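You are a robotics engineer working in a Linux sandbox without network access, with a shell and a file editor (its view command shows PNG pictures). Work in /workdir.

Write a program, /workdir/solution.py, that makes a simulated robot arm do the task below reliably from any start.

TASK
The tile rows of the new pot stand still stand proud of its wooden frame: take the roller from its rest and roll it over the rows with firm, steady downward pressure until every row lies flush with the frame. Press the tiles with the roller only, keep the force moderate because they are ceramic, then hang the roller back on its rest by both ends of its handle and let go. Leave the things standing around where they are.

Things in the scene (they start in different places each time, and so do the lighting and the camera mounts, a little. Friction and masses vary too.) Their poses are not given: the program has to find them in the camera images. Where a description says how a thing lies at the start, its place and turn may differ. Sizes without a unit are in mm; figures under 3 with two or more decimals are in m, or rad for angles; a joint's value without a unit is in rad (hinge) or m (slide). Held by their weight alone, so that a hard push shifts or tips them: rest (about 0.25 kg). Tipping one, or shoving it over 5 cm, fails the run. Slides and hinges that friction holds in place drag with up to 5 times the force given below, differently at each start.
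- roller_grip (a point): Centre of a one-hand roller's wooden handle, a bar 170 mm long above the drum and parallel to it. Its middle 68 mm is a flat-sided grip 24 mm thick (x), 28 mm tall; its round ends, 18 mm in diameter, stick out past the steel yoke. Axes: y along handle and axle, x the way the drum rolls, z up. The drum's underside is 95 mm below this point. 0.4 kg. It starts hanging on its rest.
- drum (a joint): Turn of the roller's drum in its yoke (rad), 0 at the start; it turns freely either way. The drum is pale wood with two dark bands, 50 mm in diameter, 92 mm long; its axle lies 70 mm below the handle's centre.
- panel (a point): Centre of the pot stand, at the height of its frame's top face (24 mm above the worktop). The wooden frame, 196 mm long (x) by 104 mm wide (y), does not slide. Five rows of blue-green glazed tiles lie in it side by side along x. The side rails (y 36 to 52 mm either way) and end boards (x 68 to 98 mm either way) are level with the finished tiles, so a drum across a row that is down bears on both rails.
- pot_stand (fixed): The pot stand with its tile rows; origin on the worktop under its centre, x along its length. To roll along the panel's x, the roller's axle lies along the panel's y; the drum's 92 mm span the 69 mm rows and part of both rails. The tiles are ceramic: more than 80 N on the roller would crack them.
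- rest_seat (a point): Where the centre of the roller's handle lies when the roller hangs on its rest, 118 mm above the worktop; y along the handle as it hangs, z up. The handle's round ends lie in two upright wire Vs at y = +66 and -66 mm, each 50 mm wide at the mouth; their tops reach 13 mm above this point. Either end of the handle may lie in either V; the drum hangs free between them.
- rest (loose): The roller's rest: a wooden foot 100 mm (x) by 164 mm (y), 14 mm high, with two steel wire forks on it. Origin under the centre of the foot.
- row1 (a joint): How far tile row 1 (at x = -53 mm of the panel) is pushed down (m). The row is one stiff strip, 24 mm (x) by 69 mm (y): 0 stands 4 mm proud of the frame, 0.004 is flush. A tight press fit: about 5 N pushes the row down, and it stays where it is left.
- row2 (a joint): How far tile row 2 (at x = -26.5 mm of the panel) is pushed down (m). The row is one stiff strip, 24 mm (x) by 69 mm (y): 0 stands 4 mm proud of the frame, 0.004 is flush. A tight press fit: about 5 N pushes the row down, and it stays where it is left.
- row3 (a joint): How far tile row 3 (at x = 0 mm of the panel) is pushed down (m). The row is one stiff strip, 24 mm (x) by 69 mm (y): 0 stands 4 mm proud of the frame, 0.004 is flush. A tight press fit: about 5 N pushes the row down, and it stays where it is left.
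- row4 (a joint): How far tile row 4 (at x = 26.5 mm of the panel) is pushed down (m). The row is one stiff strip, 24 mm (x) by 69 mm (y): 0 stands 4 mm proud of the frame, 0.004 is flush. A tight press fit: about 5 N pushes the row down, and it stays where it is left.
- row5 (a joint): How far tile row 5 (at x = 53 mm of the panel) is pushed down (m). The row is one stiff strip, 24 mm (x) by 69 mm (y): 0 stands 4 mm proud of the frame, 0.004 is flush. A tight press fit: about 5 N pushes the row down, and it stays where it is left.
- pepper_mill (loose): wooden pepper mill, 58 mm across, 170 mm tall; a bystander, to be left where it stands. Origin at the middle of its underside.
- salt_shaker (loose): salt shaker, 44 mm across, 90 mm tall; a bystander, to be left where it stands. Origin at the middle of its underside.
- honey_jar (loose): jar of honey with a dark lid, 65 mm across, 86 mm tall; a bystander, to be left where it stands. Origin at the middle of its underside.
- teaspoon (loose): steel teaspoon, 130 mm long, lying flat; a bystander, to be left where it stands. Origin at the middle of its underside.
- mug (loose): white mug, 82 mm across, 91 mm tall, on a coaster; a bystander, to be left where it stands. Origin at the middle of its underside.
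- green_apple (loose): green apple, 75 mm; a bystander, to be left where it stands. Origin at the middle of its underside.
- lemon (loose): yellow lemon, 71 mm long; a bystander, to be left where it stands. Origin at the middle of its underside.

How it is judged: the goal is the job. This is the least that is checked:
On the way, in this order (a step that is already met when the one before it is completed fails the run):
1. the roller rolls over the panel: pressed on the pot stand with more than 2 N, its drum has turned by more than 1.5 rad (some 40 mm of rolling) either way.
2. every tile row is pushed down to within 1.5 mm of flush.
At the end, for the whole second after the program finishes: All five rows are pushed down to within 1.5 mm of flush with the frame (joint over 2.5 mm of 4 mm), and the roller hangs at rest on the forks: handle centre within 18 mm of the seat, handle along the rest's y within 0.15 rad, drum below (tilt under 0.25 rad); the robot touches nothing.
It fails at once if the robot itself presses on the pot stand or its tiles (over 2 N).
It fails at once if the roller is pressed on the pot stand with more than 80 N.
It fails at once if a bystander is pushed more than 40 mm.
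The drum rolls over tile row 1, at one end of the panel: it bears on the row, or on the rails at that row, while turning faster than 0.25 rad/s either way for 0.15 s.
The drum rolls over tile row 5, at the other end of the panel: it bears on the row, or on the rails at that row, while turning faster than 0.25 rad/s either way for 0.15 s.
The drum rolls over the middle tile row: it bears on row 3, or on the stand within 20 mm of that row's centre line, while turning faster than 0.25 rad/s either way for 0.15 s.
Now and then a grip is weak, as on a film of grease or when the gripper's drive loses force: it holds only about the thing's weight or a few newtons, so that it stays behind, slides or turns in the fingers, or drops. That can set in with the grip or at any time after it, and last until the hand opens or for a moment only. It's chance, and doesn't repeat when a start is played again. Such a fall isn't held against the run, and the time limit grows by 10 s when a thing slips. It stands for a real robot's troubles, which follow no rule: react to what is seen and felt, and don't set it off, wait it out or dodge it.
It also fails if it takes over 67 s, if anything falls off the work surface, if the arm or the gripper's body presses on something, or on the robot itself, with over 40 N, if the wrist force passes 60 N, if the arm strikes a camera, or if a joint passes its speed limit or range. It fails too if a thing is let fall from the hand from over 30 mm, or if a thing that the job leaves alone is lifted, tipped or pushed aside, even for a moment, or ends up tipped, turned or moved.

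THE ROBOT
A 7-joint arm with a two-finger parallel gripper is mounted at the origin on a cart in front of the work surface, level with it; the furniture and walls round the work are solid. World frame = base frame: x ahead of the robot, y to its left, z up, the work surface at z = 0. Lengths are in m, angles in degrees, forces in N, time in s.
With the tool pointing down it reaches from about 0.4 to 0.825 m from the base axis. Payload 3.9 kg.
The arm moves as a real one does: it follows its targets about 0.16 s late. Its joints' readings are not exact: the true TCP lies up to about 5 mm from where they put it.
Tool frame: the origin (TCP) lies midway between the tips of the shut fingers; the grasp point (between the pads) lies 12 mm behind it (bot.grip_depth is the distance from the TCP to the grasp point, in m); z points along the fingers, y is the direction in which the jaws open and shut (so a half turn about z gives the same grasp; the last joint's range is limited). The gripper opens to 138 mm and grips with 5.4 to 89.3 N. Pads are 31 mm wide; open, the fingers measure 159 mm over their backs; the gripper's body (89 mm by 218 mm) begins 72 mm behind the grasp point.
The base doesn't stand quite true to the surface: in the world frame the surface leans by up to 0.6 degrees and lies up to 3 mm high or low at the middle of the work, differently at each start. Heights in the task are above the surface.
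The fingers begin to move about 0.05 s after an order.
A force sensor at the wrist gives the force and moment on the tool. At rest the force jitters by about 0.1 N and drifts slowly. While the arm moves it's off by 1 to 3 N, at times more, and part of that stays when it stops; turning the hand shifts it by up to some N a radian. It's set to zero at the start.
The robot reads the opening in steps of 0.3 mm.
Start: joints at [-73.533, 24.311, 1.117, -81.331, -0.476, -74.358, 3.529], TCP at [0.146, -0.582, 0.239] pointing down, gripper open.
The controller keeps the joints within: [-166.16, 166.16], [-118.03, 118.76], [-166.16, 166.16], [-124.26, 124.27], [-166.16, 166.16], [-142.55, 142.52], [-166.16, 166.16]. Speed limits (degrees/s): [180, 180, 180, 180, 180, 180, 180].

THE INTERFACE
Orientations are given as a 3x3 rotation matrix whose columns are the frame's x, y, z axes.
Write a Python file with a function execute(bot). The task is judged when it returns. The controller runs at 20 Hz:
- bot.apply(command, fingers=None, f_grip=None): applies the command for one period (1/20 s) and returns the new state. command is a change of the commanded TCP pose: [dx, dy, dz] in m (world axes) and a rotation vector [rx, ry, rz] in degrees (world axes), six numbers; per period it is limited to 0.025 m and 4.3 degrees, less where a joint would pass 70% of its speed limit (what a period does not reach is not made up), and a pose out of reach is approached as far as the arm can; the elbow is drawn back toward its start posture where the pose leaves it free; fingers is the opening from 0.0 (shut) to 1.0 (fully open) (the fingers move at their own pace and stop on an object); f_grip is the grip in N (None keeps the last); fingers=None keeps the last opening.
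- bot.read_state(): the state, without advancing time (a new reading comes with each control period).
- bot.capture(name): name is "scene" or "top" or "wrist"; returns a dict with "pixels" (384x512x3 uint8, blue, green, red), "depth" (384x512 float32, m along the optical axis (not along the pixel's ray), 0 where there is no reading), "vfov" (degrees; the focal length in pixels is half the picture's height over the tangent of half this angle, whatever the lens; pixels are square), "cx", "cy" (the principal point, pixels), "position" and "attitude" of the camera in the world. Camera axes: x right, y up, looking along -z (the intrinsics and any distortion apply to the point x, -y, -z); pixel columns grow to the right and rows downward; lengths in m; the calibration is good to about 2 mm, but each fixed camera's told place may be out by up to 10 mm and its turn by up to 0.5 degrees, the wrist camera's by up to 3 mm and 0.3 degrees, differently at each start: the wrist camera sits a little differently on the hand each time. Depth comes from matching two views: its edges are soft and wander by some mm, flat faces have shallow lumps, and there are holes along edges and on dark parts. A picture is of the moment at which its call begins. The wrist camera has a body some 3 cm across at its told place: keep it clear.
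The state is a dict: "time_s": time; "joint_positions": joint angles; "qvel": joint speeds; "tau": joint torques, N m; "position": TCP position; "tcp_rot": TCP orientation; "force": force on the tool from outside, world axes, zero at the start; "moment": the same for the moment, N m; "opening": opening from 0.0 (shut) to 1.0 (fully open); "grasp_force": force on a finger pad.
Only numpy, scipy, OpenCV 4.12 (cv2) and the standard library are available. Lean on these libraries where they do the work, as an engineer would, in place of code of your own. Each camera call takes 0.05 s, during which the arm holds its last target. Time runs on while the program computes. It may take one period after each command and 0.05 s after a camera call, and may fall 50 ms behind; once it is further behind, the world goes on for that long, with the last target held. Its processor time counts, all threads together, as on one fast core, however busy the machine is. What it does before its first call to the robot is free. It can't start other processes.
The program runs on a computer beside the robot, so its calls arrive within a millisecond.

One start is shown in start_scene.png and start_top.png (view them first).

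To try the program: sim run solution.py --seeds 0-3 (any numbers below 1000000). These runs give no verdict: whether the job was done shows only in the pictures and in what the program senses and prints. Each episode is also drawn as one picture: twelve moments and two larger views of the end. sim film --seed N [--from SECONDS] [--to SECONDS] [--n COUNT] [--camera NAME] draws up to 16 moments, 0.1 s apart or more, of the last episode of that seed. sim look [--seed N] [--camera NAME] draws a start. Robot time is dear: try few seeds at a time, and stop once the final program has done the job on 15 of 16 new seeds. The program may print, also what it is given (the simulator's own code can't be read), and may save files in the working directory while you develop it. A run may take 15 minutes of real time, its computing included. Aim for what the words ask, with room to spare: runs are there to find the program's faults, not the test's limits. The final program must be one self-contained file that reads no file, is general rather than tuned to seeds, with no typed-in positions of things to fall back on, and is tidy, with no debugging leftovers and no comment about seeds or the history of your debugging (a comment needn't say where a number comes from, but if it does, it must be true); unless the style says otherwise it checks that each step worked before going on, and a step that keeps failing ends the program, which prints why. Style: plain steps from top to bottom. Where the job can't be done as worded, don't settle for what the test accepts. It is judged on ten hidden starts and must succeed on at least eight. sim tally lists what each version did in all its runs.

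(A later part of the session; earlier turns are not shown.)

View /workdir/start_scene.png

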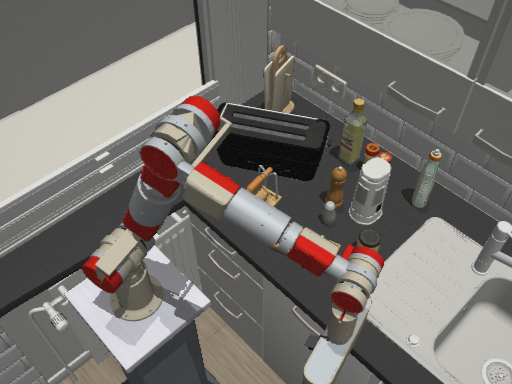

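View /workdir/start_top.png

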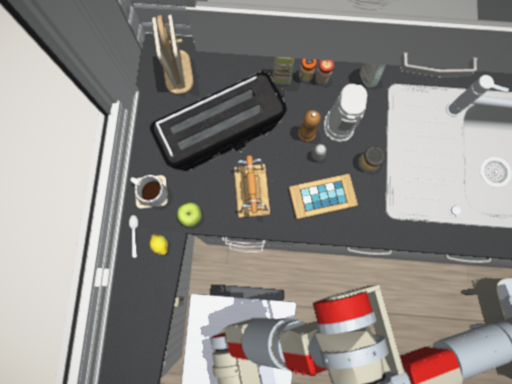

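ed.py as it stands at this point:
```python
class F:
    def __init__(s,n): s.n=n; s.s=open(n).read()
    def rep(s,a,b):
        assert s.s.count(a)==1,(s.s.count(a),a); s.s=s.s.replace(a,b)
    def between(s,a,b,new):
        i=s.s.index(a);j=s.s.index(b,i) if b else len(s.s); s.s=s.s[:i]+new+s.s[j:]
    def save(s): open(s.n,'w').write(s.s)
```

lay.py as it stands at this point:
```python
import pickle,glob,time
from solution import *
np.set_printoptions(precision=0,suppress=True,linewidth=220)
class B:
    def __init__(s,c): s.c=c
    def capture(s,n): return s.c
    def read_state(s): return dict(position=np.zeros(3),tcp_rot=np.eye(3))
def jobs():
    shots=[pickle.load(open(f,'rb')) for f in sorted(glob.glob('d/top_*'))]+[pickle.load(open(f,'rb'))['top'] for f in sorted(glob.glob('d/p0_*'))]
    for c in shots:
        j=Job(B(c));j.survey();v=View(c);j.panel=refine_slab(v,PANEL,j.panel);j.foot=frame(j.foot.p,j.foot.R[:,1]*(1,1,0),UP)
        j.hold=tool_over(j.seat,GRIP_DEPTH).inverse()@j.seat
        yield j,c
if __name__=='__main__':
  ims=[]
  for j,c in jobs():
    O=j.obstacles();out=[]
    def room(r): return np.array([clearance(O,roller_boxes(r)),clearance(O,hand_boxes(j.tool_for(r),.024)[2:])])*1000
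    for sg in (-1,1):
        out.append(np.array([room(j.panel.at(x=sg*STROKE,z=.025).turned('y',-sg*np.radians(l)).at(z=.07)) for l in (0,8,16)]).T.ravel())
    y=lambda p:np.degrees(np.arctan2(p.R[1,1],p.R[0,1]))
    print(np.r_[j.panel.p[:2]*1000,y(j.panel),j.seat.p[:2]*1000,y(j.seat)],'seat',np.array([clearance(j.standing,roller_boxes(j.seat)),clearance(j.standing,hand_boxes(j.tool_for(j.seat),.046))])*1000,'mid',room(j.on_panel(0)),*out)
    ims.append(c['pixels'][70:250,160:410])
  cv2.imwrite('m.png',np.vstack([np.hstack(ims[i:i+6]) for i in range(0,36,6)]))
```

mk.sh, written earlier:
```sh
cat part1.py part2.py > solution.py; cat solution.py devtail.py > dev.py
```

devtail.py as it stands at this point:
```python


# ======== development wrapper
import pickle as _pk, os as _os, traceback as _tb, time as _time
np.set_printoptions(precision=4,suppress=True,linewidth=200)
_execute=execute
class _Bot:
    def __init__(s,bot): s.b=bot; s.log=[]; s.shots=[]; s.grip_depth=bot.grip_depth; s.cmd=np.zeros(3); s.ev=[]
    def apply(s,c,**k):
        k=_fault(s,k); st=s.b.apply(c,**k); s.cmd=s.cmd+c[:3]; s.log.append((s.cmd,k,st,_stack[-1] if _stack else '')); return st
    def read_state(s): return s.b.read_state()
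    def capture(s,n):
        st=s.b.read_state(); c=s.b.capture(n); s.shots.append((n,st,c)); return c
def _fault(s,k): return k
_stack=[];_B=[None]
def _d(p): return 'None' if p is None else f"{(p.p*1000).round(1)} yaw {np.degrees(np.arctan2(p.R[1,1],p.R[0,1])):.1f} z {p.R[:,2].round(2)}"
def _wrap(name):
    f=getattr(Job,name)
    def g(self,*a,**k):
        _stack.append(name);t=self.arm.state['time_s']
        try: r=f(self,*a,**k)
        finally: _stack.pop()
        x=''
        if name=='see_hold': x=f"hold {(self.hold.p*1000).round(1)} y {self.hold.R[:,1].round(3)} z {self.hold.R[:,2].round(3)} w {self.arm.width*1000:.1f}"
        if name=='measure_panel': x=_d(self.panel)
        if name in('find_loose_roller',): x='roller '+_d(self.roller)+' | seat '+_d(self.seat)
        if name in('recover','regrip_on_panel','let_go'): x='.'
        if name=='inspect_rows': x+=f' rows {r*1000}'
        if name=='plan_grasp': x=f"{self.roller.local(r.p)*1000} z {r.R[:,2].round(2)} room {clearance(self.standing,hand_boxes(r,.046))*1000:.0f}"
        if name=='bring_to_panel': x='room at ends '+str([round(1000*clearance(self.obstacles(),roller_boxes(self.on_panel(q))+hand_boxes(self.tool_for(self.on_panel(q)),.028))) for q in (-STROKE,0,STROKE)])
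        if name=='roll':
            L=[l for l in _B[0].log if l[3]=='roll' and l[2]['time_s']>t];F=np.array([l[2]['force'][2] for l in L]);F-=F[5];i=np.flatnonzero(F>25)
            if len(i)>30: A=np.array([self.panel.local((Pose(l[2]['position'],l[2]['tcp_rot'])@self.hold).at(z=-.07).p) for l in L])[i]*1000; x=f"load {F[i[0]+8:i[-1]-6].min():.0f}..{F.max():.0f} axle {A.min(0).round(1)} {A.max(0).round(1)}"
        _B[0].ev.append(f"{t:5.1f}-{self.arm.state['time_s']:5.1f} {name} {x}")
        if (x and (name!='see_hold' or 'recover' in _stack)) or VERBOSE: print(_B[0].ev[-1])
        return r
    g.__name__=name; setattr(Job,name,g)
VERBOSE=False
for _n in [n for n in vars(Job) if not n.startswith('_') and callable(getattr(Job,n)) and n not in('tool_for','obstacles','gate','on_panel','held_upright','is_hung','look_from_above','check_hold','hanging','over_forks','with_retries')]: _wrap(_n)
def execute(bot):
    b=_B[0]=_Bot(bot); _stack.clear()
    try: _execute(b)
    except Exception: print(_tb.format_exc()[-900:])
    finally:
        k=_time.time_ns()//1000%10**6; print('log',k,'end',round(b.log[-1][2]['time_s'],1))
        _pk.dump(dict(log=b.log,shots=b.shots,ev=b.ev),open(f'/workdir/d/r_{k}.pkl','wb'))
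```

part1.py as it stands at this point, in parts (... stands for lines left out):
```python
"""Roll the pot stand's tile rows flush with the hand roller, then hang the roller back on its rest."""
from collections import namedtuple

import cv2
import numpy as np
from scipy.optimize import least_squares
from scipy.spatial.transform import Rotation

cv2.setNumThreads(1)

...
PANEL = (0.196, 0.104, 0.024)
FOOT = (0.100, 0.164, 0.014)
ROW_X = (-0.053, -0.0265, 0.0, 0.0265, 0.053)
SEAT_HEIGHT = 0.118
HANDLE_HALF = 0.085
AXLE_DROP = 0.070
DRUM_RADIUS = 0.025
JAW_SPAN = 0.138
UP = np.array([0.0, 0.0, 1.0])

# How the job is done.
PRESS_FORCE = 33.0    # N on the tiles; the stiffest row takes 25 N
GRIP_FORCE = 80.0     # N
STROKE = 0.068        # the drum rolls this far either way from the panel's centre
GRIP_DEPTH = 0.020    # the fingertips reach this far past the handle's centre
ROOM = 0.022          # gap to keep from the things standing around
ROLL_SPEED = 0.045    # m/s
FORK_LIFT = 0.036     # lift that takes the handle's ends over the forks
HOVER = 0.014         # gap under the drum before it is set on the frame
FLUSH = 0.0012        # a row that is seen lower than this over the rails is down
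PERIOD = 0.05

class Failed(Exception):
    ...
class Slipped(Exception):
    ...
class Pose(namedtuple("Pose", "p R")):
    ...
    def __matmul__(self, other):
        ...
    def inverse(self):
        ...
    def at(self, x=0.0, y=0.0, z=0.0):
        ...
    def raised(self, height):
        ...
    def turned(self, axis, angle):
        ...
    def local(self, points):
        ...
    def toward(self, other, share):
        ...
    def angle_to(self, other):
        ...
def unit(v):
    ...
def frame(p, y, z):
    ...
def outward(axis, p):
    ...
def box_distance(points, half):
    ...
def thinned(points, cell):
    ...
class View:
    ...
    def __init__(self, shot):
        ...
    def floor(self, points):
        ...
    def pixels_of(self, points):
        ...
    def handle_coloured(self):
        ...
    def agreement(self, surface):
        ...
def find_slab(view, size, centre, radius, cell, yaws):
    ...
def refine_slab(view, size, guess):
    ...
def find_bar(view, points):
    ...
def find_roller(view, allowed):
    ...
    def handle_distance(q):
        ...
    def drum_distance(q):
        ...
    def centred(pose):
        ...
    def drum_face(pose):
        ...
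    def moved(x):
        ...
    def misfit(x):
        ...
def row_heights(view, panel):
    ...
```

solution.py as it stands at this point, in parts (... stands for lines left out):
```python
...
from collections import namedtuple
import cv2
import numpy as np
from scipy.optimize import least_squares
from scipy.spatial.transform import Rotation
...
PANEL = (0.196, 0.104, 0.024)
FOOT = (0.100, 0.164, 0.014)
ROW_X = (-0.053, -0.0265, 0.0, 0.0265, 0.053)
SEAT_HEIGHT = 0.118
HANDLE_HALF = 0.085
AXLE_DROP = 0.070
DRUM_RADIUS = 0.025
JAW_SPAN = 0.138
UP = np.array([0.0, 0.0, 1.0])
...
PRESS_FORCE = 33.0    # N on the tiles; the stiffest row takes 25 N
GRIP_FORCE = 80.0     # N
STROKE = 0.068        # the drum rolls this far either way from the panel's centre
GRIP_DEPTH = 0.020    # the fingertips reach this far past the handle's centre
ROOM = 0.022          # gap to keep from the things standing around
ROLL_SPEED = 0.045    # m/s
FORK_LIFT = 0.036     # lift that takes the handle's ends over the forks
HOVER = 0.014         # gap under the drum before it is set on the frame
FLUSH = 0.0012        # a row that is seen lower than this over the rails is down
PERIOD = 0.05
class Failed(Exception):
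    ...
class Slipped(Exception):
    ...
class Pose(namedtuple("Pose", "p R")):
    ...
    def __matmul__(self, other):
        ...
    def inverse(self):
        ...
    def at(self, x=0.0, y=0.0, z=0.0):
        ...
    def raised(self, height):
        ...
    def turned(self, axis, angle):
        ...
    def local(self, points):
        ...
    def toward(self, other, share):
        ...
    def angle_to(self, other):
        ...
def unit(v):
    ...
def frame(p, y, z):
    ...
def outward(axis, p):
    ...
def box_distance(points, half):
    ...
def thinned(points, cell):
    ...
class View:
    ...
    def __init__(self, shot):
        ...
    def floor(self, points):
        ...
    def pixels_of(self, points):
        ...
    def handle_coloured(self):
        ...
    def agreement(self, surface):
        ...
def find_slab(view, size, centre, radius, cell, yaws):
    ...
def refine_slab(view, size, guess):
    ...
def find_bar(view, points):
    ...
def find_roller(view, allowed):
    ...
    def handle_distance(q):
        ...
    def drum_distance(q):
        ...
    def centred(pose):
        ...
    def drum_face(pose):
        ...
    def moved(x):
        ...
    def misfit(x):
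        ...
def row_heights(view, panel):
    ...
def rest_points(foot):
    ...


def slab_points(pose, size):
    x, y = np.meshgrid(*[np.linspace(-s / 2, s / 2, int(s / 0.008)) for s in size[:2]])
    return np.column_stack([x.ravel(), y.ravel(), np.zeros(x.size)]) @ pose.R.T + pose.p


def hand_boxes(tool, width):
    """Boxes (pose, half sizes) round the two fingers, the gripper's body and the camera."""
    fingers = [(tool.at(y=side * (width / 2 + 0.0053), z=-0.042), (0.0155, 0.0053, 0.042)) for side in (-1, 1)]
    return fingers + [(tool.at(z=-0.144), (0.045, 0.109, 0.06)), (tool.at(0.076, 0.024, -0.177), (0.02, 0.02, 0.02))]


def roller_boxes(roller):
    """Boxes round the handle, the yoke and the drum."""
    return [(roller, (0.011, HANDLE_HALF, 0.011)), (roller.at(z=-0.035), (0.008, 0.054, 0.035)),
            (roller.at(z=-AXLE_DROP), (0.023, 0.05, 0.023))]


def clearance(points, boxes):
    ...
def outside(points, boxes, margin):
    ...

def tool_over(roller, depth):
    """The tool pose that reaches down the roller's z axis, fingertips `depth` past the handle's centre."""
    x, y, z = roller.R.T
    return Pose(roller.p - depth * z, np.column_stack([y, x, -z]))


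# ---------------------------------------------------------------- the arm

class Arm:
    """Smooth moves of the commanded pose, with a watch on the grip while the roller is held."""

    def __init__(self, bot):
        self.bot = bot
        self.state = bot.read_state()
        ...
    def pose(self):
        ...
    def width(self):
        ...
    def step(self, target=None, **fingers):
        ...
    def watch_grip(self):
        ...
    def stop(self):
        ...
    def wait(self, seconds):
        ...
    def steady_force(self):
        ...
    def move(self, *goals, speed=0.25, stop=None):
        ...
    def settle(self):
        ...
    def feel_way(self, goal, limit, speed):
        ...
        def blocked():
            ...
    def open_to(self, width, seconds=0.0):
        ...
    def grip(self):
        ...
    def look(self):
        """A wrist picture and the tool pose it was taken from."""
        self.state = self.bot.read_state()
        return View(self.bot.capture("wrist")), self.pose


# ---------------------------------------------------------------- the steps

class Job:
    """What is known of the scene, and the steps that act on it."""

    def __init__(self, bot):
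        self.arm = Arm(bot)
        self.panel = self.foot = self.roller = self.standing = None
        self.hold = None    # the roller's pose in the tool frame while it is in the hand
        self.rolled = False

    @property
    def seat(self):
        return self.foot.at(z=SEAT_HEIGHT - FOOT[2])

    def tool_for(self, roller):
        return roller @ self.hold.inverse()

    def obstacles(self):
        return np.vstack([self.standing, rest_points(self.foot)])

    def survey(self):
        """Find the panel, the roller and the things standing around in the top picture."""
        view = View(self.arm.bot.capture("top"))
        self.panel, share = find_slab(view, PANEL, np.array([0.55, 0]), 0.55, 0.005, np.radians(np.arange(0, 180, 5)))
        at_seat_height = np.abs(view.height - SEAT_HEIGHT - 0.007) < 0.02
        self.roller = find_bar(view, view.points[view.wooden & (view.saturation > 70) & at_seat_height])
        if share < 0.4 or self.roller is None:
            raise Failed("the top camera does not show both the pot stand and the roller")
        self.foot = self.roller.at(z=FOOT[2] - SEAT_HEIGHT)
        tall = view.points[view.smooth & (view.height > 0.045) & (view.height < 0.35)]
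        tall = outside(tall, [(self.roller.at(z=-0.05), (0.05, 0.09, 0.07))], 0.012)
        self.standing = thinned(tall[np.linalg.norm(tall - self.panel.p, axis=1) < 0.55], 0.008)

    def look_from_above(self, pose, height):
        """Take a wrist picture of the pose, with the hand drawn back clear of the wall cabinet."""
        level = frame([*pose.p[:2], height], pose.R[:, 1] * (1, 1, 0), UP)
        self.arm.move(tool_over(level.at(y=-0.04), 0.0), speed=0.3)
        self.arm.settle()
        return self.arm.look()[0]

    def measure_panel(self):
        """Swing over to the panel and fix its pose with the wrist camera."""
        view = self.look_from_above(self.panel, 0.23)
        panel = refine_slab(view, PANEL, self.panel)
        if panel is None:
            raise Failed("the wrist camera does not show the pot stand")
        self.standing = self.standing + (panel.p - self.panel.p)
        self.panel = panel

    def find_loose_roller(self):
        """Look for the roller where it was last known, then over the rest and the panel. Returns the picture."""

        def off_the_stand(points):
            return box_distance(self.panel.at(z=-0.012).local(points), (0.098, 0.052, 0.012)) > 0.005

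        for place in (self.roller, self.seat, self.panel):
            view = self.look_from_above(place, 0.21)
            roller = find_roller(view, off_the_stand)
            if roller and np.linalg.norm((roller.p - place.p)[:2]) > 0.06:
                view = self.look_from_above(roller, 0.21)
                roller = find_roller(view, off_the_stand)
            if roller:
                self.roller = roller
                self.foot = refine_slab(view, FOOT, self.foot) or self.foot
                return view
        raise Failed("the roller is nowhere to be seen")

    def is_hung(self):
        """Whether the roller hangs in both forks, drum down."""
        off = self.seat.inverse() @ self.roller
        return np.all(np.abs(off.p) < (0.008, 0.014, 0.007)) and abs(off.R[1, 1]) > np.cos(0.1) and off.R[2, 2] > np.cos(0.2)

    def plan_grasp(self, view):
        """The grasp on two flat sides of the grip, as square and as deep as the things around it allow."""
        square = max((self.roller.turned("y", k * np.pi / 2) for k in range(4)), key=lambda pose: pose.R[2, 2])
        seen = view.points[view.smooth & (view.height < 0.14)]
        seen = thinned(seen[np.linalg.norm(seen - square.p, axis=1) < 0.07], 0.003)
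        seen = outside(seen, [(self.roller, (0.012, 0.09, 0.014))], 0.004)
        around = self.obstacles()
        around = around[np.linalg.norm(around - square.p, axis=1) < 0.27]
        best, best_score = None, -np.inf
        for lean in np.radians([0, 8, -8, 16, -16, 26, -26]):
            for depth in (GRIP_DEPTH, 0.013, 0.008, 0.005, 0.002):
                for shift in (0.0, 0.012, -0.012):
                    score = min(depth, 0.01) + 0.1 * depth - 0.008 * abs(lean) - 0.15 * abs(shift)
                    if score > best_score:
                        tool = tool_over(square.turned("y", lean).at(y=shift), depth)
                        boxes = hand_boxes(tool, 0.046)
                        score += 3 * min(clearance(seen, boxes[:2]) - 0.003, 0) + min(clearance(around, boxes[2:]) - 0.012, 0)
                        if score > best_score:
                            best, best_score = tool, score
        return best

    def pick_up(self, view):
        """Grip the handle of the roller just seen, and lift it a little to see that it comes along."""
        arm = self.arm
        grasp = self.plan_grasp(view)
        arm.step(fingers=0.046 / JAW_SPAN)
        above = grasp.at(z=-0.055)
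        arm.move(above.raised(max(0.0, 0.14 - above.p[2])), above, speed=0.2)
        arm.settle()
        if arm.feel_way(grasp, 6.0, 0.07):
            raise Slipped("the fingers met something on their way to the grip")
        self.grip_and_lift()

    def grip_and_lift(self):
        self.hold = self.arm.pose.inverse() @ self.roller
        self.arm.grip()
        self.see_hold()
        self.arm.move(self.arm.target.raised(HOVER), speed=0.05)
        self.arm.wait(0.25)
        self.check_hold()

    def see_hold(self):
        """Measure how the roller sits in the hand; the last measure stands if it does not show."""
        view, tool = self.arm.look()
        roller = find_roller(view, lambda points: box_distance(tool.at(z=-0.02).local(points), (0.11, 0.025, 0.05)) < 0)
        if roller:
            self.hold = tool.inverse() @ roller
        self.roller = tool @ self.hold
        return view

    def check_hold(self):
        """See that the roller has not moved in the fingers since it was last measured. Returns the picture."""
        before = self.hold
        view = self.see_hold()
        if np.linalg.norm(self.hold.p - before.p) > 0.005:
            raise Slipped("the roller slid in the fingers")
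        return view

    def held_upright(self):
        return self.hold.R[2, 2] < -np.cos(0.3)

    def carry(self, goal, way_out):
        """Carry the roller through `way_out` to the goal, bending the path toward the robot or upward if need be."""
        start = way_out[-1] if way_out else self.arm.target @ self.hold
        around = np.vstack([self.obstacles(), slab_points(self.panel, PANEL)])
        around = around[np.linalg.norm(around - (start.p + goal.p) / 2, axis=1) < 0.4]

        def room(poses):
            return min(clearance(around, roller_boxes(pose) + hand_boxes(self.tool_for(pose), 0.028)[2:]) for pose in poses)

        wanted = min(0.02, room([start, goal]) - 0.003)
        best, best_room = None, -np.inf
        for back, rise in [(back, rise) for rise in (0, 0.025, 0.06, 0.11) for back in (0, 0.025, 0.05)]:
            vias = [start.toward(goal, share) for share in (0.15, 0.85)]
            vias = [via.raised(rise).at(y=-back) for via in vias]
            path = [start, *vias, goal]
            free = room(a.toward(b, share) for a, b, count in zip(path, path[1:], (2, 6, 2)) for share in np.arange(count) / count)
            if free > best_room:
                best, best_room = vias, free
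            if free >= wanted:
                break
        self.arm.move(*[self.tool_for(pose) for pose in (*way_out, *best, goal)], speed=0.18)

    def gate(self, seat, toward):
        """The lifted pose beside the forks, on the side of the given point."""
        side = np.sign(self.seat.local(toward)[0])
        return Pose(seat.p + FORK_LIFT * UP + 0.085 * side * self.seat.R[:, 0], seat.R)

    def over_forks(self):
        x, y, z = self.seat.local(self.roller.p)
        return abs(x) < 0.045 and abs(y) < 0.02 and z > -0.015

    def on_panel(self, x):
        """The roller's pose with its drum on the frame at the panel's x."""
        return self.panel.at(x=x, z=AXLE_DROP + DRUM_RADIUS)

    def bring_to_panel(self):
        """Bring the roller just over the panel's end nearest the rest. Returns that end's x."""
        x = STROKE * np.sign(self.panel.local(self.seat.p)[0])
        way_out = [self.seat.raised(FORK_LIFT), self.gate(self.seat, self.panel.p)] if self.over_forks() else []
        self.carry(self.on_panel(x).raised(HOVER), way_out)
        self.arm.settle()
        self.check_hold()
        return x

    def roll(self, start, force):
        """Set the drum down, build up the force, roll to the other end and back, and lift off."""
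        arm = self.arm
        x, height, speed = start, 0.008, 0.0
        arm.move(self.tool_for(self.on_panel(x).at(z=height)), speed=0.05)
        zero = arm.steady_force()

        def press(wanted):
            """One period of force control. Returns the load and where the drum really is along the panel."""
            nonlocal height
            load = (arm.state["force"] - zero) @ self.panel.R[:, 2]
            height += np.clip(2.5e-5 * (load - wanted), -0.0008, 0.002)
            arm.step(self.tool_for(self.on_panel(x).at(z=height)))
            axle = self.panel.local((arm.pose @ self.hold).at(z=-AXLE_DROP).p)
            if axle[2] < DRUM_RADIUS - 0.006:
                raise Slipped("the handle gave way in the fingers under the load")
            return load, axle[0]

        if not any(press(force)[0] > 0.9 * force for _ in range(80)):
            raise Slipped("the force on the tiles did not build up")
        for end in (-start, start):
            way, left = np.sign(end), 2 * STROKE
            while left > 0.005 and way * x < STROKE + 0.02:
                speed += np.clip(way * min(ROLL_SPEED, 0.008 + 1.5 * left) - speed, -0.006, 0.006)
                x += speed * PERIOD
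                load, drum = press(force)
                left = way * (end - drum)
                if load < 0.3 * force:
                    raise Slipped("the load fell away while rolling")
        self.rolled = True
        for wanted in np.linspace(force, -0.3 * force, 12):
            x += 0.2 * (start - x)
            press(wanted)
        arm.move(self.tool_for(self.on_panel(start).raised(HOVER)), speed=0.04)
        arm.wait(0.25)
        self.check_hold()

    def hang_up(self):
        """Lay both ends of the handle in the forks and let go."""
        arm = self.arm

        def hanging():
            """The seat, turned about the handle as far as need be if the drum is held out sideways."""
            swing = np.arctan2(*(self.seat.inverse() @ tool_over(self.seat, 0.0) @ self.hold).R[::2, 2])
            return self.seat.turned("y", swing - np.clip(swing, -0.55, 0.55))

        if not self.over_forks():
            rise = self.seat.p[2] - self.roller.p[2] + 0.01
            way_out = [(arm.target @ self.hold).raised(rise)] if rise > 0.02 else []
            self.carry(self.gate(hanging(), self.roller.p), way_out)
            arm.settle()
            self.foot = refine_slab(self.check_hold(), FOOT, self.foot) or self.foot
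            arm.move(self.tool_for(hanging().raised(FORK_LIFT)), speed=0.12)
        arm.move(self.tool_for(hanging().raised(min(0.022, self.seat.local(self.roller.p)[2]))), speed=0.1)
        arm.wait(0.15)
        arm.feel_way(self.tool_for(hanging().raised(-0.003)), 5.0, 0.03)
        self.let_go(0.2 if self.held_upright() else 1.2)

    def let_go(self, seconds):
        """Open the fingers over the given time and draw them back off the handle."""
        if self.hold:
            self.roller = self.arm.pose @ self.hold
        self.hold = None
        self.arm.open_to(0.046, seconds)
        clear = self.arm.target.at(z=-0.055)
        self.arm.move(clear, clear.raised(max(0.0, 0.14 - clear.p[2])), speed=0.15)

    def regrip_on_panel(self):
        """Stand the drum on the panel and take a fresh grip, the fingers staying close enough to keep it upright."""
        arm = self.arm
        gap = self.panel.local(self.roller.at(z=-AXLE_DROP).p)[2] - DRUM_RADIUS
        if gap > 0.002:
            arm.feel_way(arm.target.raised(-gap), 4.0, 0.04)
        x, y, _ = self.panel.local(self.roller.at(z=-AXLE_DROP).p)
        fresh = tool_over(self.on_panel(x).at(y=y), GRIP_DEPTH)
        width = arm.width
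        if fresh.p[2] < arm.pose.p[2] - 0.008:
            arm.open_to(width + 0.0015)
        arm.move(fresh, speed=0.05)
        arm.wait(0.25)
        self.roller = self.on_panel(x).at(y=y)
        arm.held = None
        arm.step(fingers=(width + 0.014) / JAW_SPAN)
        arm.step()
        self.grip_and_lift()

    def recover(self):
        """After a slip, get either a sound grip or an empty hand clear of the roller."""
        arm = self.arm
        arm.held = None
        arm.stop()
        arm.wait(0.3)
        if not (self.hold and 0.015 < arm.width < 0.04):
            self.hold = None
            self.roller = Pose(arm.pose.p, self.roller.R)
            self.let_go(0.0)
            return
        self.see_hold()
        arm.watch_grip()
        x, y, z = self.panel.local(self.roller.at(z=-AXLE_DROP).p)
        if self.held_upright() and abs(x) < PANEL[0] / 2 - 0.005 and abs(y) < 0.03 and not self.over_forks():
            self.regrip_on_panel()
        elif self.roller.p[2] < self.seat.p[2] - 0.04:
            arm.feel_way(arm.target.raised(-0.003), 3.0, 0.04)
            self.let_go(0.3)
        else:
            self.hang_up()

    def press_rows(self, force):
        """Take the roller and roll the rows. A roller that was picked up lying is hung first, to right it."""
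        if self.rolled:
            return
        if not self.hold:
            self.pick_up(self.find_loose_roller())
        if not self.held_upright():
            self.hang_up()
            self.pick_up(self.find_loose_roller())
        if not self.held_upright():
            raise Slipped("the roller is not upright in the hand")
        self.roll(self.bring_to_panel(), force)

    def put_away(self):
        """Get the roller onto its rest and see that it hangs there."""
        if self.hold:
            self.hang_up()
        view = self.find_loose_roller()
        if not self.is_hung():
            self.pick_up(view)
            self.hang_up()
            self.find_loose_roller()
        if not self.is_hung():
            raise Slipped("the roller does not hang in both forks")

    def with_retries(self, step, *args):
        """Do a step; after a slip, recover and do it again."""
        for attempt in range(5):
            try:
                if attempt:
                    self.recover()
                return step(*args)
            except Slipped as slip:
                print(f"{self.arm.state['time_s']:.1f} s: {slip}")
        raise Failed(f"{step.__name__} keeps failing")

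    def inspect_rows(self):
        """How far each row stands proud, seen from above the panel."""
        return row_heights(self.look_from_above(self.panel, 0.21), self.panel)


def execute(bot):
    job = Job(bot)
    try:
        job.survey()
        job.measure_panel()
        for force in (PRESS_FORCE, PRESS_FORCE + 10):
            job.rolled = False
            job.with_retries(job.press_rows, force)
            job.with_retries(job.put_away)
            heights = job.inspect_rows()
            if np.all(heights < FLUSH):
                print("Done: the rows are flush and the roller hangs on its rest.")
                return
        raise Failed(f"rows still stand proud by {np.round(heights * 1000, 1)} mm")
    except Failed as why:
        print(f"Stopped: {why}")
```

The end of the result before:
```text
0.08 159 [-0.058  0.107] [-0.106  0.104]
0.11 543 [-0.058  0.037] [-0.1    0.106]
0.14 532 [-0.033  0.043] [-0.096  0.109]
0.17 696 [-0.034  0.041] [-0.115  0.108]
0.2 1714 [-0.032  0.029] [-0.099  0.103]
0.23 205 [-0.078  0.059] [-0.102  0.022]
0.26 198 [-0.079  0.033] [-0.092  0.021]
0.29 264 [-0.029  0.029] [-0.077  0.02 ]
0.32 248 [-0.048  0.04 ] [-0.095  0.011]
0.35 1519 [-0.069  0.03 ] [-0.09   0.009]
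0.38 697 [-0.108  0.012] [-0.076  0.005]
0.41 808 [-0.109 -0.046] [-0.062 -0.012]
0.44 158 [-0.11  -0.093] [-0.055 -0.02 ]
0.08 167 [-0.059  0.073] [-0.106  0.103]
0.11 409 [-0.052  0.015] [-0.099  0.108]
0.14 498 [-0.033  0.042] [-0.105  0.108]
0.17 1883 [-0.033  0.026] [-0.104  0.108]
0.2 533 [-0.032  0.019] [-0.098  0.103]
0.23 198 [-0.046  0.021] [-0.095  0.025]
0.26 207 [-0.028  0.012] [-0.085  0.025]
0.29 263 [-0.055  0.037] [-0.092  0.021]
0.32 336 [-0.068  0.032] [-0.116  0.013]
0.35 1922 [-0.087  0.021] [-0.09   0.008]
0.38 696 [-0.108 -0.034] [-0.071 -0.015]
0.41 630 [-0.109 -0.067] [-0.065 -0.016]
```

```bash
cd /workdir; python3 - <<'E'
from ed import F
f=F('part2.py')
f.between("def hand_boxes","def roller_boxes",'''def finger_boxes(tool, width):
    """Boxes, each a pose and its half sizes, round the two fingers."""
    return [(tool.at(y=side * (width / 2 + 0.0053), z=-0.042), (0.0155, 0.0053, 0.042)) for side in (-1, 1)]


def body_boxes(tool):
    """Boxes round the gripper's body, the camera and the wrist."""
    return [(tool.at(z=-0.144), (0.045, 0.109, 0.06)), (tool.at(0.076, 0.024, -0.177), (0.02, 0.02, 0.02)),
            (tool.at(y=-0.03, z=-0.31), (0.05, 0.065, 0.11))]


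''')
f.rep('''# ---------------------------------------------------------------- the arm
''','''def within_reach(pose):
    """The pose, pushed outward if it is too near the base for a hand that points down."""
    radius = np.hypot(*pose.p[:2])
    return Pose(np.r_[pose.p[:2] * max(1.0, 0.41 / radius), pose.p[2]], pose.R)


def along(path, spacing=0.015):
    """Poses all along a path."""
    for a, b in zip(path, path[1:]):
        count = int(np.linalg.norm(b.p - a.p) / spacing) + 1
        yield from (a.toward(b, k / count) for k in range(count))
    yield path[-1]


# ---------------------------------------------------------------- the arm
''')
f.between("class Job:","def execute",'''class Job:
    """What is known of the scene, and the steps that act on it."""

    def __init__(self, bot):
        self.arm = Arm(bot)
        self.panel = self.foot = self.roller = None    # poses: the frame's top, the top of the rest's foot, the handle
        self.standing = None                           # points on everything else that stands up from the worktop
        self.hold = None                               # the roller's pose in the tool frame while it is in the hand
        self.leans = {-1: 0.0, 1: 0.0}                 # how far the roller leans back from each end of the panel
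        self.track = 0.0                               # the panel's y along which the drum rolls
        self.rolled = False

    # -- where things are

    @property
    def seat(self):
        return self.foot.at(z=SEAT_HEIGHT - FOOT[2])

    def on_panel(self, x):
        """The roller's pose with its drum on the frame at the panel's x."""
        lean = np.interp(x, (-STROKE, 0, STROKE), (self.leans[-1], 0, -self.leans[1]))
        return self.panel.at(x, self.track, DRUM_RADIUS).turned("y", lean).at(z=AXLE_DROP)

    def tool_for(self, roller):
        return roller @ self.hold.inverse()

    def held_upright(self):
        return self.hold.R[2, 2] < -np.cos(0.3)

    def over_forks(self):
        x, y, z = self.seat.local(self.roller.p)
        return abs(x) < 0.045 and abs(y) < 0.02 and z > -0.015

    def over_panel(self):
        x, y, _ = self.panel.local(self.roller.at(z=-AXLE_DROP).p)
        return abs(x) < PANEL[0] / 2 - 0.005 and abs(y) < 0.03 and not self.over_forks()

    def is_hung(self):
        """Whether the roller hangs in both forks, drum down."""
        off = self.seat.inverse() @ self.roller
        return np.all(np.abs(off.p) < (0.008, 0.014, 0.007)) and abs(off.R[1, 1]) > np.cos(0.1) and off.R[2, 2] > np.cos(0.2)

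    # -- looking

    def survey(self):
        """Find the panel, the roller and the things standing around in the top picture."""
        view = View(self.arm.bot.capture("top"))
        self.panel, share = find_slab(view, PANEL, np.array([0.55, 0]), 0.55, 0.005, np.radians(np.arange(0, 180, 5)))
        at_seat_height = np.abs(view.height - SEAT_HEIGHT - 0.007) < 0.02
        self.roller = find_bar(view, view.points[view.wooden & (view.saturation > 70) & at_seat_height])
        if share < 0.4 or self.roller is None:
            raise Failed("the top camera does not show both the pot stand and the roller")
        self.foot = frame(self.roller.p, self.roller.R[:, 1] * (1, 1, 0), UP).at(z=FOOT[2] - SEAT_HEIGHT)
        tall = view.points[view.smooth & (view.height > 0.045) & (view.height < 0.8) & (view.points[..., 0] > 0.32)]
        self.standing = thinned(outside(tall, [(self.roller.at(z=-0.05), (0.05, 0.09, 0.07))], 0.012), 0.008)

    def look_from_above(self, place):
        """Take a wrist picture of a place, with the fingertips above the tallest things near the work."""
        level = frame([*place.p[:2], 0.21], place.R[:, 1] * (1, 1, 0), UP)
        goal = within_reach(tool_over(level.at(y=-0.04), 0.0))
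        self.arm.move(within_reach(self.arm.target.toward(goal, 0.5).raised(0.0)), goal, speed=0.3)
        self.arm.settle()
        return self.arm.look()[0]

    def measure_panel(self):
        """Swing over to the panel and fix its pose with the wrist camera."""
        panel = refine_slab(self.look_from_above(self.panel), PANEL, self.panel)
        if panel is None:
            raise Failed("the wrist camera does not show the pot stand")
        error = panel.p - self.panel.p    # of the top camera, so it holds for all that camera saw
        self.standing = self.standing + error
        self.foot = Pose(self.foot.p + error, self.foot.R)
        self.panel = panel

    def find_loose_roller(self):
        """Look for the roller where it was last known, then over the rest and the panel. Returns the picture."""

        def off_the_stand(points):
            return box_distance(self.panel.at(z=-PANEL[2] / 2).local(points), np.array(PANEL) / 2) > 0.005

        for place in (self.roller, self.seat, self.panel):
            view = self.look_from_above(place)
            roller = find_roller(view, off_the_stand)
            if roller and np.linalg.norm((roller.p - place.p)[:2]) > 0.06:
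                view = self.look_from_above(roller)
                roller = find_roller(view, off_the_stand)
            if roller:
                self.roller = roller
                self.foot = refine_slab(view, FOOT, self.foot) or self.foot
                return view
        raise Failed("the roller is nowhere to be seen")

    def see_hold(self):
        """Measure how the roller sits in the hand; the last measure stands if it does not show."""
        view, tool = self.arm.look()
        roller = find_roller(view, lambda points: box_distance(tool.at(z=-0.02).local(points), (0.11, 0.025, 0.05)) < 0)
        if roller:
            self.hold = tool.inverse() @ roller
        self.roller = tool @ self.hold
        return view

    def check_hold(self):
        """See that the roller has not moved in the fingers since it was last measured. Returns the picture."""
        before = self.hold
        view = self.see_hold()
        if np.linalg.norm(self.hold.p - before.p) > 0.005:
            raise Slipped("the roller slid in the fingers")
        return view

    def inspect_rows(self):
        """How far each row stands proud, seen from above the panel."""
        return row_heights(self.look_from_above(self.panel), self.panel)

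    # -- planning

    def obstacles(self, centre, radius):
        """Points near the centre that neither the hand nor the roller may touch."""
        return np.vstack([self.standing[np.linalg.norm((self.standing - centre)[:, :2], axis=1) < radius],
                          rest_points(self.foot)])

    def plan_grasp(self, view):
        """The grasp on two flat sides of the grip, as square and as deep as the things around it allow."""
        square = max((self.roller.turned("y", k * np.pi / 2) for k in range(4)), key=lambda pose: pose.R[2, 2])
        seen = view.points[view.smooth & (view.height < 0.14)]
        seen = thinned(seen[np.linalg.norm(seen - square.p, axis=1) < 0.07], 0.003)
        seen = outside(seen, [(self.roller, (0.012, 0.09, 0.014))], 0.004)
        around = self.obstacles(square.p, 0.2)
        best, best_score = None, -np.inf
        for lean, depth, shift in product(np.radians([0, 8, -8, 16, -16, 26, -26]),
                                          (GRIP_DEPTH, 0.013, 0.008, 0.005, 0.002), (0.0, 0.012, -0.012)):
            score = min(depth, 0.01) + 0.1 * depth - 0.008 * abs(lean) - 0.15 * abs(shift)
            if score > best_score:
                tool = tool_over(square.turned("y", lean).at(y=shift), depth)
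                score += 3 * min(clearance(seen, finger_boxes(tool, OPEN_GAP)) - 0.003, 0)
                score += min(clearance(around, body_boxes(tool)) - 0.012, 0)
                if score > best_score:
                    best, best_score = tool, score
        return best

    def plan_stroke(self):
        """Lean the roller back from a panel end where the wide gripper would meet something tall."""
        around = self.obstacles(self.panel.p, 0.3)
        self.track = 0.0
        if min(clearance(around, roller_boxes(self.on_panel(x))) for x in np.linspace(-STROKE, STROKE, 7)) < ROOM:
            self.track = -0.005
        for side in (-1, 1):
            for lean in np.radians([0, 6, 11, 15, 19]):
                self.leans[side] = lean
                room = min(clearance(around, body_boxes(self.tool_for(self.on_panel(side * STROKE * share))))
                           for share in (0.7, 1.12))
                if room >= ROOM:
                    break
            if room < 0.003:
                raise Failed("there is no room for the gripper at the end of the panel")

    def plan_route(self, seat, far):
        """Roller poses from the seat to a far pose: the way out of the forks, and the way on from there.

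        The lowest and straightest route with enough room is taken."""
        middle = (seat.p + far.p) / 2
        around = np.vstack([self.obstacles(middle, 0.38), slab_points(self.panel, PANEL)])
        others = self.standing[np.linalg.norm((self.standing - seat.p)[:, :2], axis=1) < 0.28]

        def room(path, points):
            return min(clearance(points, roller_boxes(pose) + body_boxes(self.tool_for(pose))) for pose in along(path))

        lifted = seat.raised(FORK_LIFT)
        sideways = np.sign(self.seat.local(far.p)[0]) * self.seat.R[:, 0]
        wanted = min(ROOM, room([seat], others) - 0.002, room([far], around) - 0.002)
        best, best_room = None, -np.inf
        for way_out in ([lifted, Pose(lifted.p + 0.085 * sideways, seat.R)], [lifted, seat.raised(0.13)],
                        [lifted, seat.raised(0.175)]):
            room_out = room(way_out, others)
            start = way_out[-1]
            for keep_height, back in product((False, True), (0.0, 0.03, 0.06, 0.1)):
                if room_out <= best_room:
                    break
                vias = [within_reach(start.toward(far, share).at(y=-back)) for share in (0.15, 0.85)]
                if keep_height:
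                    vias = [via.raised(start.p[2] - via.p[2]) for via in (*vias, far)]
                free = min(room_out, room([start, *vias, far], around))
                if free > best_room:
                    best, best_room = (way_out, [*vias, far]), free
                if free >= wanted:
                    return best
        return best

    # -- handling

    def carry(self, path, speed=0.16):
        self.arm.move(*[self.tool_for(pose) for pose in path], speed=speed)

    def pick_up(self, view):
        """Grip the handle of the roller just seen."""
        arm = self.arm
        grasp = self.plan_grasp(view)
        arm.step(fingers=OPEN_GAP / JAW_SPAN)
        above = grasp.at(z=-0.05)
        arm.move(above.raised(max(0.0, 0.14 - above.p[2])), above, speed=0.2)
        arm.settle()
        if arm.feel_way(grasp, 6.0, 0.07):
            raise Slipped("the fingers met something on their way to the grip")
        self.grip_and_lift()

    def grip_and_lift(self):
        """Close the fingers and lift a little, to see that the roller comes along."""
        self.hold = self.arm.pose.inverse() @ self.roller
        self.arm.grip()
        self.see_hold()
        self.arm.move(self.arm.target.raised(HOVER), speed=0.05)
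        self.arm.wait(0.25)
        self.check_hold()

    def let_go(self, seconds):
        """Open the fingers over the given time and draw them back off the handle."""
        if self.hold:
            self.roller = self.arm.pose @ self.hold
        self.hold = None
        self.arm.open_to(OPEN_GAP, seconds)
        clear = self.arm.target.at(z=-0.055)
        self.arm.move(clear, clear.raised(max(0.0, 0.16 - clear.p[2])), speed=0.15)

    def bring_to_panel(self):
        """Bring the roller just over the panel's end nearest the rest. Returns that end's x."""
        self.plan_stroke()
        x = STROKE * np.sign(self.panel.local(self.seat.p)[0])
        hover = self.on_panel(x).raised(HOVER)
        if self.over_forks():
            way_out, way_on = self.plan_route(self.seat, hover)
            self.carry(way_out + way_on)
        else:
            self.carry([hover])
        self.arm.settle()
        self.check_hold()
        return x

    def roll(self, start, force):
        """Set the drum down, build up the force, roll to the other end and back, and lift off."""
        arm = self.arm
        x, height, speed = start, 0.007, 0.0
        self.carry([self.on_panel(x).raised(height)], speed=0.05)
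        arm.wait(0.2)
        zero = arm.steady_force()

        def press(wanted):
            """One period of force control. Returns the load and where the drum really is along the panel."""
            nonlocal height
            load = (arm.state["force"] - zero) @ self.panel.R[:, 2]
            height += np.clip(2.5e-5 * (load - wanted), -0.0008, 0.002)
            arm.step(self.tool_for(self.on_panel(x).raised(height)))
            axle = self.panel.local((arm.pose @ self.hold).at(z=-AXLE_DROP).p)
            if axle[2] < DRUM_RADIUS - 0.006:
                raise Slipped("the handle gave way in the fingers under the load")
            return load, axle[0]

        if not any(press(force)[0] > 0.9 * force for _ in range(80)):
            raise Slipped("the force on the tiles did not build up")
        for end in (-start, start):
            way, left = np.sign(end), 2 * STROKE
            while left > 0.005 and way * x < STROKE + 0.025:
                speed += np.clip(way * min(ROLL_SPEED, 0.008 + 1.5 * left) - speed, -0.006, 0.006)
                x += speed * PERIOD
                load, drum = press(force)
                left = way * (end - drum)
                if load < 0.3 * force:
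                    raise Slipped("the load fell away while rolling")
        self.rolled = True
        for wanted in np.linspace(force, -0.3 * force, 12):
            x += 0.2 * (start - x)
            press(wanted)
        self.carry([self.on_panel(start).raised(HOVER)], speed=0.04)
        arm.wait(0.25)
        self.check_hold()

    def hang_up(self):
        """Lay both ends of the handle in the forks and let go."""
        arm = self.arm

        def hanging():
            """The seat, turned about the handle as far as need be if the drum is held out sideways."""
            swing = np.arctan2(*(self.seat.inverse() @ tool_over(self.seat, 0.0) @ self.hold).R[::2, 2])
            return self.seat.turned("y", swing - np.clip(swing, -0.5, 0.5))

        if not self.over_forks():
            here = arm.target @ self.hold
            way_out, way_on = self.plan_route(hanging(), here.raised(max(0.0, self.seat.p[2] + 0.01 - here.p[2])))
            self.carry(way_on[::-1] + way_out[-1:])
            arm.settle()
            self.foot = refine_slab(self.check_hold(), FOOT, self.foot) or self.foot
            self.carry([hanging().raised(FORK_LIFT)], speed=0.12)
        self.carry([hanging().raised(min(0.022, self.seat.local(self.roller.p)[2]))], speed=0.1)
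        arm.wait(0.15)
        arm.feel_way(self.tool_for(hanging().raised(-0.003)), 5.0, 0.03)
        self.let_go(0.2 if self.held_upright() else 1.2)

    def regrip_on_panel(self):
        """Stand the roller on its drum and take a fresh grip, too quickly for it to topple."""
        arm = self.arm
        x, _, z = self.panel.local(self.roller.at(z=-AXLE_DROP).p)
        if z > DRUM_RADIUS + 0.002:
            arm.feel_way(arm.target.raised(DRUM_RADIUS - z), 4.0, 0.04)
        self.roller = self.on_panel(0.0 if self.leans[np.sign(x)] else x)
        fresh = tool_over(self.roller, GRIP_DEPTH)
        width = arm.width
        if fresh.p[2] < arm.pose.p[2] - 0.008:
            arm.open_to(width + 0.0015)
        arm.move(fresh, speed=0.06)
        arm.wait(0.25)
        arm.step(fingers=(width + 0.014) / JAW_SPAN)
        arm.step()
        self.grip_and_lift()

    def recover(self):
        """After a slip, get either a fresh grip or an empty hand clear of the roller."""
        arm = self.arm
        arm.held = None
        arm.stop()
        arm.wait(0.3)
        if not (self.hold and 0.015 < arm.width < 0.04):
            self.hold = None
            self.roller = Pose(arm.pose.p, self.roller.R)
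            self.let_go(0.0)
            return
        self.see_hold()
        if self.over_panel() and self.hold.R[2, 2] < -np.cos(0.7):
            self.regrip_on_panel()
        elif self.roller.p[2] < self.seat.p[2] - 0.04:
            axle = self.roller.at(z=-AXLE_DROP).p
            arm.feel_way(arm.target.raised(min(self.foot.p[2] - FOOT[2] + DRUM_RADIUS - axle[2], -0.002)), 3.0, 0.04)
            self.let_go(0.3)
        else:
            arm.watch_grip()
            self.hang_up()

    # -- the two halves of the job

    def press_rows(self, force):
        """Take the roller and roll the rows. A roller that had fallen over is hung first, to right it."""
        if self.rolled:
            return
        if not self.hold:
            self.pick_up(self.find_loose_roller())
        if not (self.held_upright() and (self.over_forks() or self.over_panel())):
            self.hang_up()
            self.pick_up(self.find_loose_roller())
        if not self.held_upright():
            raise Slipped("the roller is not upright in the hand")
        self.roll(self.bring_to_panel(), force)

    def put_away(self):
        """Get the roller onto its rest and see that it hangs there."""
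        if self.hold:
            self.hang_up()
        view = self.find_loose_roller()
        if not self.is_hung():
            self.pick_up(view)
            self.hang_up()
            self.find_loose_roller()
        if not self.is_hung():
            raise Slipped("the roller does not hang in both forks")

    def with_retries(self, step, *args):
        """Do a step; after a slip, recover and do it again."""
        for attempt in range(5):
            try:
                if attempt:
                    self.recover()
                return step(*args)
            except Slipped as slip:
                print(f"{self.arm.state['time_s']:.1f} s: {slip}")
        raise Failed(f"{step.__name__} keeps failing")


''')
f.rep(".toward(goal, 0.5).raised(0.0))",".toward(goal, 0.5))")
f.save()
f=F('part1.py')
f.rep("from collections import namedtuple\n","from collections import namedtuple\nfrom itertools import product\n")
f.rep("ROOM = 0.022","OPEN_GAP = 0.046      # finger gap for reaching round the handle\nROOM = 0.022")
f.save()
f=F('devtail.py')
f.rep("hand_boxes(r,.046)","body_boxes(r)")
f.between("        if name=='bring_to_panel'","        if name=='roll'",'''        if name=='plan_stroke': x=f"leans {np.degrees(list(self.leans.values()))} track {self.track}"
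        if name=='plan_route': x=' '.join(str((self.seat.local(p.p)*1000).round()) for p in r[0][1:]+r[1])+f" room {1000*min(clearance(self.standing,roller_boxes(p)+body_boxes(self.tool_for(p))) for p in along(r[0]+r[1],.03)):.0f}"
''')
f.rep("'over_forks',","'over_forks','over_panel',")
f.save()
E
sh mk.sh; cat > lay2.py <<'E'
from lay import *
for j,c in jobs():
    t=time.process_time();j.plan_stroke();x=STROKE*np.sign(j.panel.local(j.seat.p)[0]);h=j.on_panel(x).raised(HOVER);t1=time.process_time()
    a,b=j.plan_route(j.seat,h);t2=time.process_time()
    rm=lambda P,path:1000*min(clearance(P,roller_boxes(p)+body_boxes(j.tool_for(p))) for p in along(path,.005))
    print(np.degrees(list(j.leans.values())),j.track,'stroke %.0f route %.0f forks %.0f'%(rm(j.obstacles(j.panel.p,.5),[j.on_panel(x) for x in(-STROKE,0,STROKE)]),rm(j.standing,[j.seat]+a+b),rm(rest_points(j.foot),a[1:]+b)),*[j.seat.local(p.p)*1000 for p in a[1:]+b],'%.2f %.2f'%(t1-t,t2-t1))
E
OMP_NUM_THREADS=1 python3 lay2.py
```

```text
[19.  0.] 0.0 stroke 36 route 43 forks 29 [-85.  -0.  36.] [-92.  -6.  33.] [-126.  -35.   19.] [-134.  -41.   16.] 0.03 0.05
[0. 0.] 0.0 stroke 32 route 24 forks 29 [85.  0. 36.] [96.  6. 33.] [149.  33.  17.] [160.  38.  14.] 0.01 0.06
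[19.  0.] 0.0 stroke 28 route 42 forks 29 [-85.   0.  36.] [-90.  -4.  33.] [-114.  -25.   19.] [-119.  -30.   17.] 0.03 0.04
[0. 0.] 0.0 stroke 56 route 44 forks 29 [85. -0. 36.] [93. -4. 33.] [128. -20.  18.] [135. -23.  15.] 0.01 0.05
[0. 0.] 0.0 stroke 44 route 64 forks 29 [-85.  -0.  36.] [-90.  -3.  32.] [-111.  -15.   16.] [-115.  -18.   12.] 0.02 0.04
[0. 0.] 0.0 stroke 42 route 61 forks 29 [85.  0. 36.] [104. -11.  33.] [192. -61.  19.] [211. -72.  16.] 0.01 0.07
[0. 0.] 0.0 stroke 72 route 46 forks 29 [85.  0. 36.] [99. -2. 32.] [165. -14.  15.] [179. -16.  11.] 0.01 0.06
[0. 0.] 0.0 stroke 49 route 31 forks 28 [-85.   0.  36.] [-89.  -9.  33.] [-110.  -51.   20.] [-114.  -60.   17.] 0.02 0.05
[0. 6.] 0.0 stroke 24 route 12 forks 27 [  0.   0. 130.] [-21. -71. 130.] [-122. -113.  130.] [-183.  -74.  130.] [-183.  -74.   13.] 0.02 1.31
[0. 0.] 0.0 stroke 49 route 41 forks 27 [  0.   0. 130.] [ 32. -13. 130.] [181. -75. 130.] [214. -88. 130.] [214. -88.  16.] 0.01 0.63
[0. 0.] 0.0 stroke 52 route 81 forks 29 [-85.   0.  36.] [-93.   1.  33.] [-132.    3.   18.] [-140.    4.   15.] 0.02 0.04
[0. 0.] -0.005 stroke 21 route 28 forks 29 [85. -0. 36.] [93.  1. 33.] [132.   8.  19.] [140.   9.  16.] 0.01 0.05
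[19.  0.] 0.0 stroke 21 route 52 forks 29 [-85.  -0.  36.] [-107.    5.   33.] [-209.   29.   19.] [-231.   34.   15.] 0.03 0.07
[0. 0.] 0.0 stroke 52 route 33 forks 29 [85. -0. 36.] [94. -5. 33.] [136. -29.  16.] [145. -35.  13.] 0.01 0.06
[0. 0.] 0.0 stroke 25 route 36 forks 29 [85.  0. 36.] [97.  3. 33.] [150.  18.  18.] [162.  21.  15.] 0.01 0.06
[0. 0.] 0.0 stroke 64 route 32 forks 29 [85.  0. 36.] [109.   3.  33.] [220.  16.  17.] [244.  18.  14.] 0.01 0.08
[6. 0.] 0.0 stroke 29 route 56 forks 29 [-85.   0.  36.] [-102.   -0.   33.] [-179.   -1.   16.] [-195.   -1.   13.] 0.02 0.06
[6. 0.] 0.0 stroke 27 route 29 forks 29 [-85.  -0.  36.] [-103.  -22.   33.] [-188.   15.   18.] [-204.   53.   15.] 0.02 0.12
[0. 0.] 0.0 stroke 54 route 30 forks 28 [85.  0. 36.] [ 92. -17.  33.] [127. -97.  17.] [ 135. -114.   14.] 0.01 0.08
[0. 0.] 0.0 stroke 55 route 31 forks 28 [85. -0. 36.] [ 91. -17.  33.] [120. -97.  19.] [ 126. -114.   16.] 0.01 0.07
[0. 0.] 0.0 stroke 53 route 66 forks 29 [85. -0. 36.] [91.  3. 33.] [119.  15.  19.] [125.  18.  16.] 0.01 0.05
[19.  0.] -0.005 stroke 32 route 31 forks 28 [  0.   0. 130.] [-39.  -5. 130.] [-224.  -28.  130.] [-263.  -33.  130.] [-263.  -33.   16.] 0.03 1.28
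[0. 0.] 0.0 stroke 62 route 96 forks 29 [85. -0. 36.] [95.  1. 33.] [142.   8.  18.] [153.  10.  15.] 0.01 0.05
[0. 0.] 0.0 stroke 28 route 37 forks 27 [  0.   0. 130.] [ 17. -10. 130.] [ 96. -59. 130.] [113. -69. 130.] [113. -69.  13.] 0.02 0.46
[0. 0.] 0.0 stroke 47 route 67 forks 29 [85. -0. 36.] [93. -1. 33.] [132.  -5.  18.] [140.  -5.  15.] 0.01 0.04
[0. 0.] 0.0 stroke 26 route 38 forks 29 [85.  0. 36.] [99. -7. 33.] [165. -40.  17.] [179. -47.  13.] 0.01 0.09
[0. 0.] 0.0 stroke 40 route 44 forks 29 [-85.  -0.  36.] [-94.  -5.  32.] [-135.  -26.   15.] [-144.  -30.   11.] 0.02 0.06
[11.  0.] 0.0 stroke 30 route 17 forks 27 [  0.   0. 130.] [ 27. -61. 130.] [152. -59. 130.] [212.  -7. 130.] [212.  -7.  14.] 0.02 1.15
[0. 0.] -0.005 stroke 21 route 36 forks 29 [85.  0. 36.] [96. 15. 32.] [150.  83.  16.] [162.  98.  12.] 0.01 0.08
[0. 0.] -0.005 stroke 18 route 26 forks 29 [-85.   0.  36.] [-103.    8.   33.] [-189.   43.   17.] [-208.   50.   14.] 0.02 0.08
[0. 0.] -0.005 stroke 26 route 26 forks 29 [-85.  -0.  36.] [-98.  -2.  33.] [-161.  -14.   17.] [-175.  -16.   14.] 0.02 0.05
[0. 0.] -0.005 stroke 23 route 22 forks 27 [  0.   0. 130.] [-26. -18. 130.] [-146. -102.  130.] [-172. -120.  130.] [-172. -120.   17.] 0.01 0.56
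[0. 0.] 0.0 stroke 30 route 34 forks 29 [85. -0. 36.] [93.  3. 33.] [130.  17.  17.] [137.  20.  13.] 0.01 0.05
[0. 0.] 0.0 stroke 48 route 48 forks 29 [85. -0. 36.] [91.  0. 33.] [118.   1.  17.] [124.   1.  14.] 0.02 0.05
[0. 0.] 0.0 stroke 37 route 53 forks 29 [85.  0. 36.] [94.  4. 33.] [135.  24.  17.] [144.  28.  14.] 0.01 0.05
[19.  0.] 0.0 stroke 19 route 65 forks 29 [-85.   0.  36.] [-89.  -6.  33.] [-107.  -35.   19.] [-111.  -41.   16.] 0.03 0.04
```

```bash
cd /workdir; python3 - <<'E'
from ed import F
f=F('part2.py')
f.rep('''            return min(clearance(points, roller_boxes(pose) + body_boxes(self.tool_for(pose))) for pose in along(path))

''','''            """The least gap along the path; the search is cut short once it cannot beat the best route."""
            least = np.inf
            for pose in along(path):
                least = min(least, clearance(points, roller_boxes(pose) + body_boxes(self.tool_for(pose))))
                if least <= best_room:
                    break
            return least

        best, best_room = None, -np.inf
''')
f.rep("room([far], around) - 0.002)\n        best, best_room = None, -np.inf\n","room([far], around) - 0.002)\n")
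f.save()
E
sh mk.sh; python3 - <<'E'
import subprocess,cv2,pickle,glob,numpy as np
fs=sorted(glob.glob('d/top_*'));S=[pickle.load(open(f,'rb'))['pixels'].astype(float) for f in fs]
m={}
for s in range(100,130):
    p=subprocess.run(['sim','look','--seed',str(s),'--camera','top'],capture_output=True,text=True).stdout.split()[-1]
    im=cv2.imread(p).astype(float);m[int(np.argmin([abs(im-x).mean() for x in S]))]=s
print({k:m.get(k) for k in (0,2,8,9,11,12,21,23,27,29)})
E
```

```text
{0: 128, 2: 123, 8: 129, 9: 100, 11: 107, 12: 118, 21: 103, 23: 125, 27: 108, 29: 115}
```

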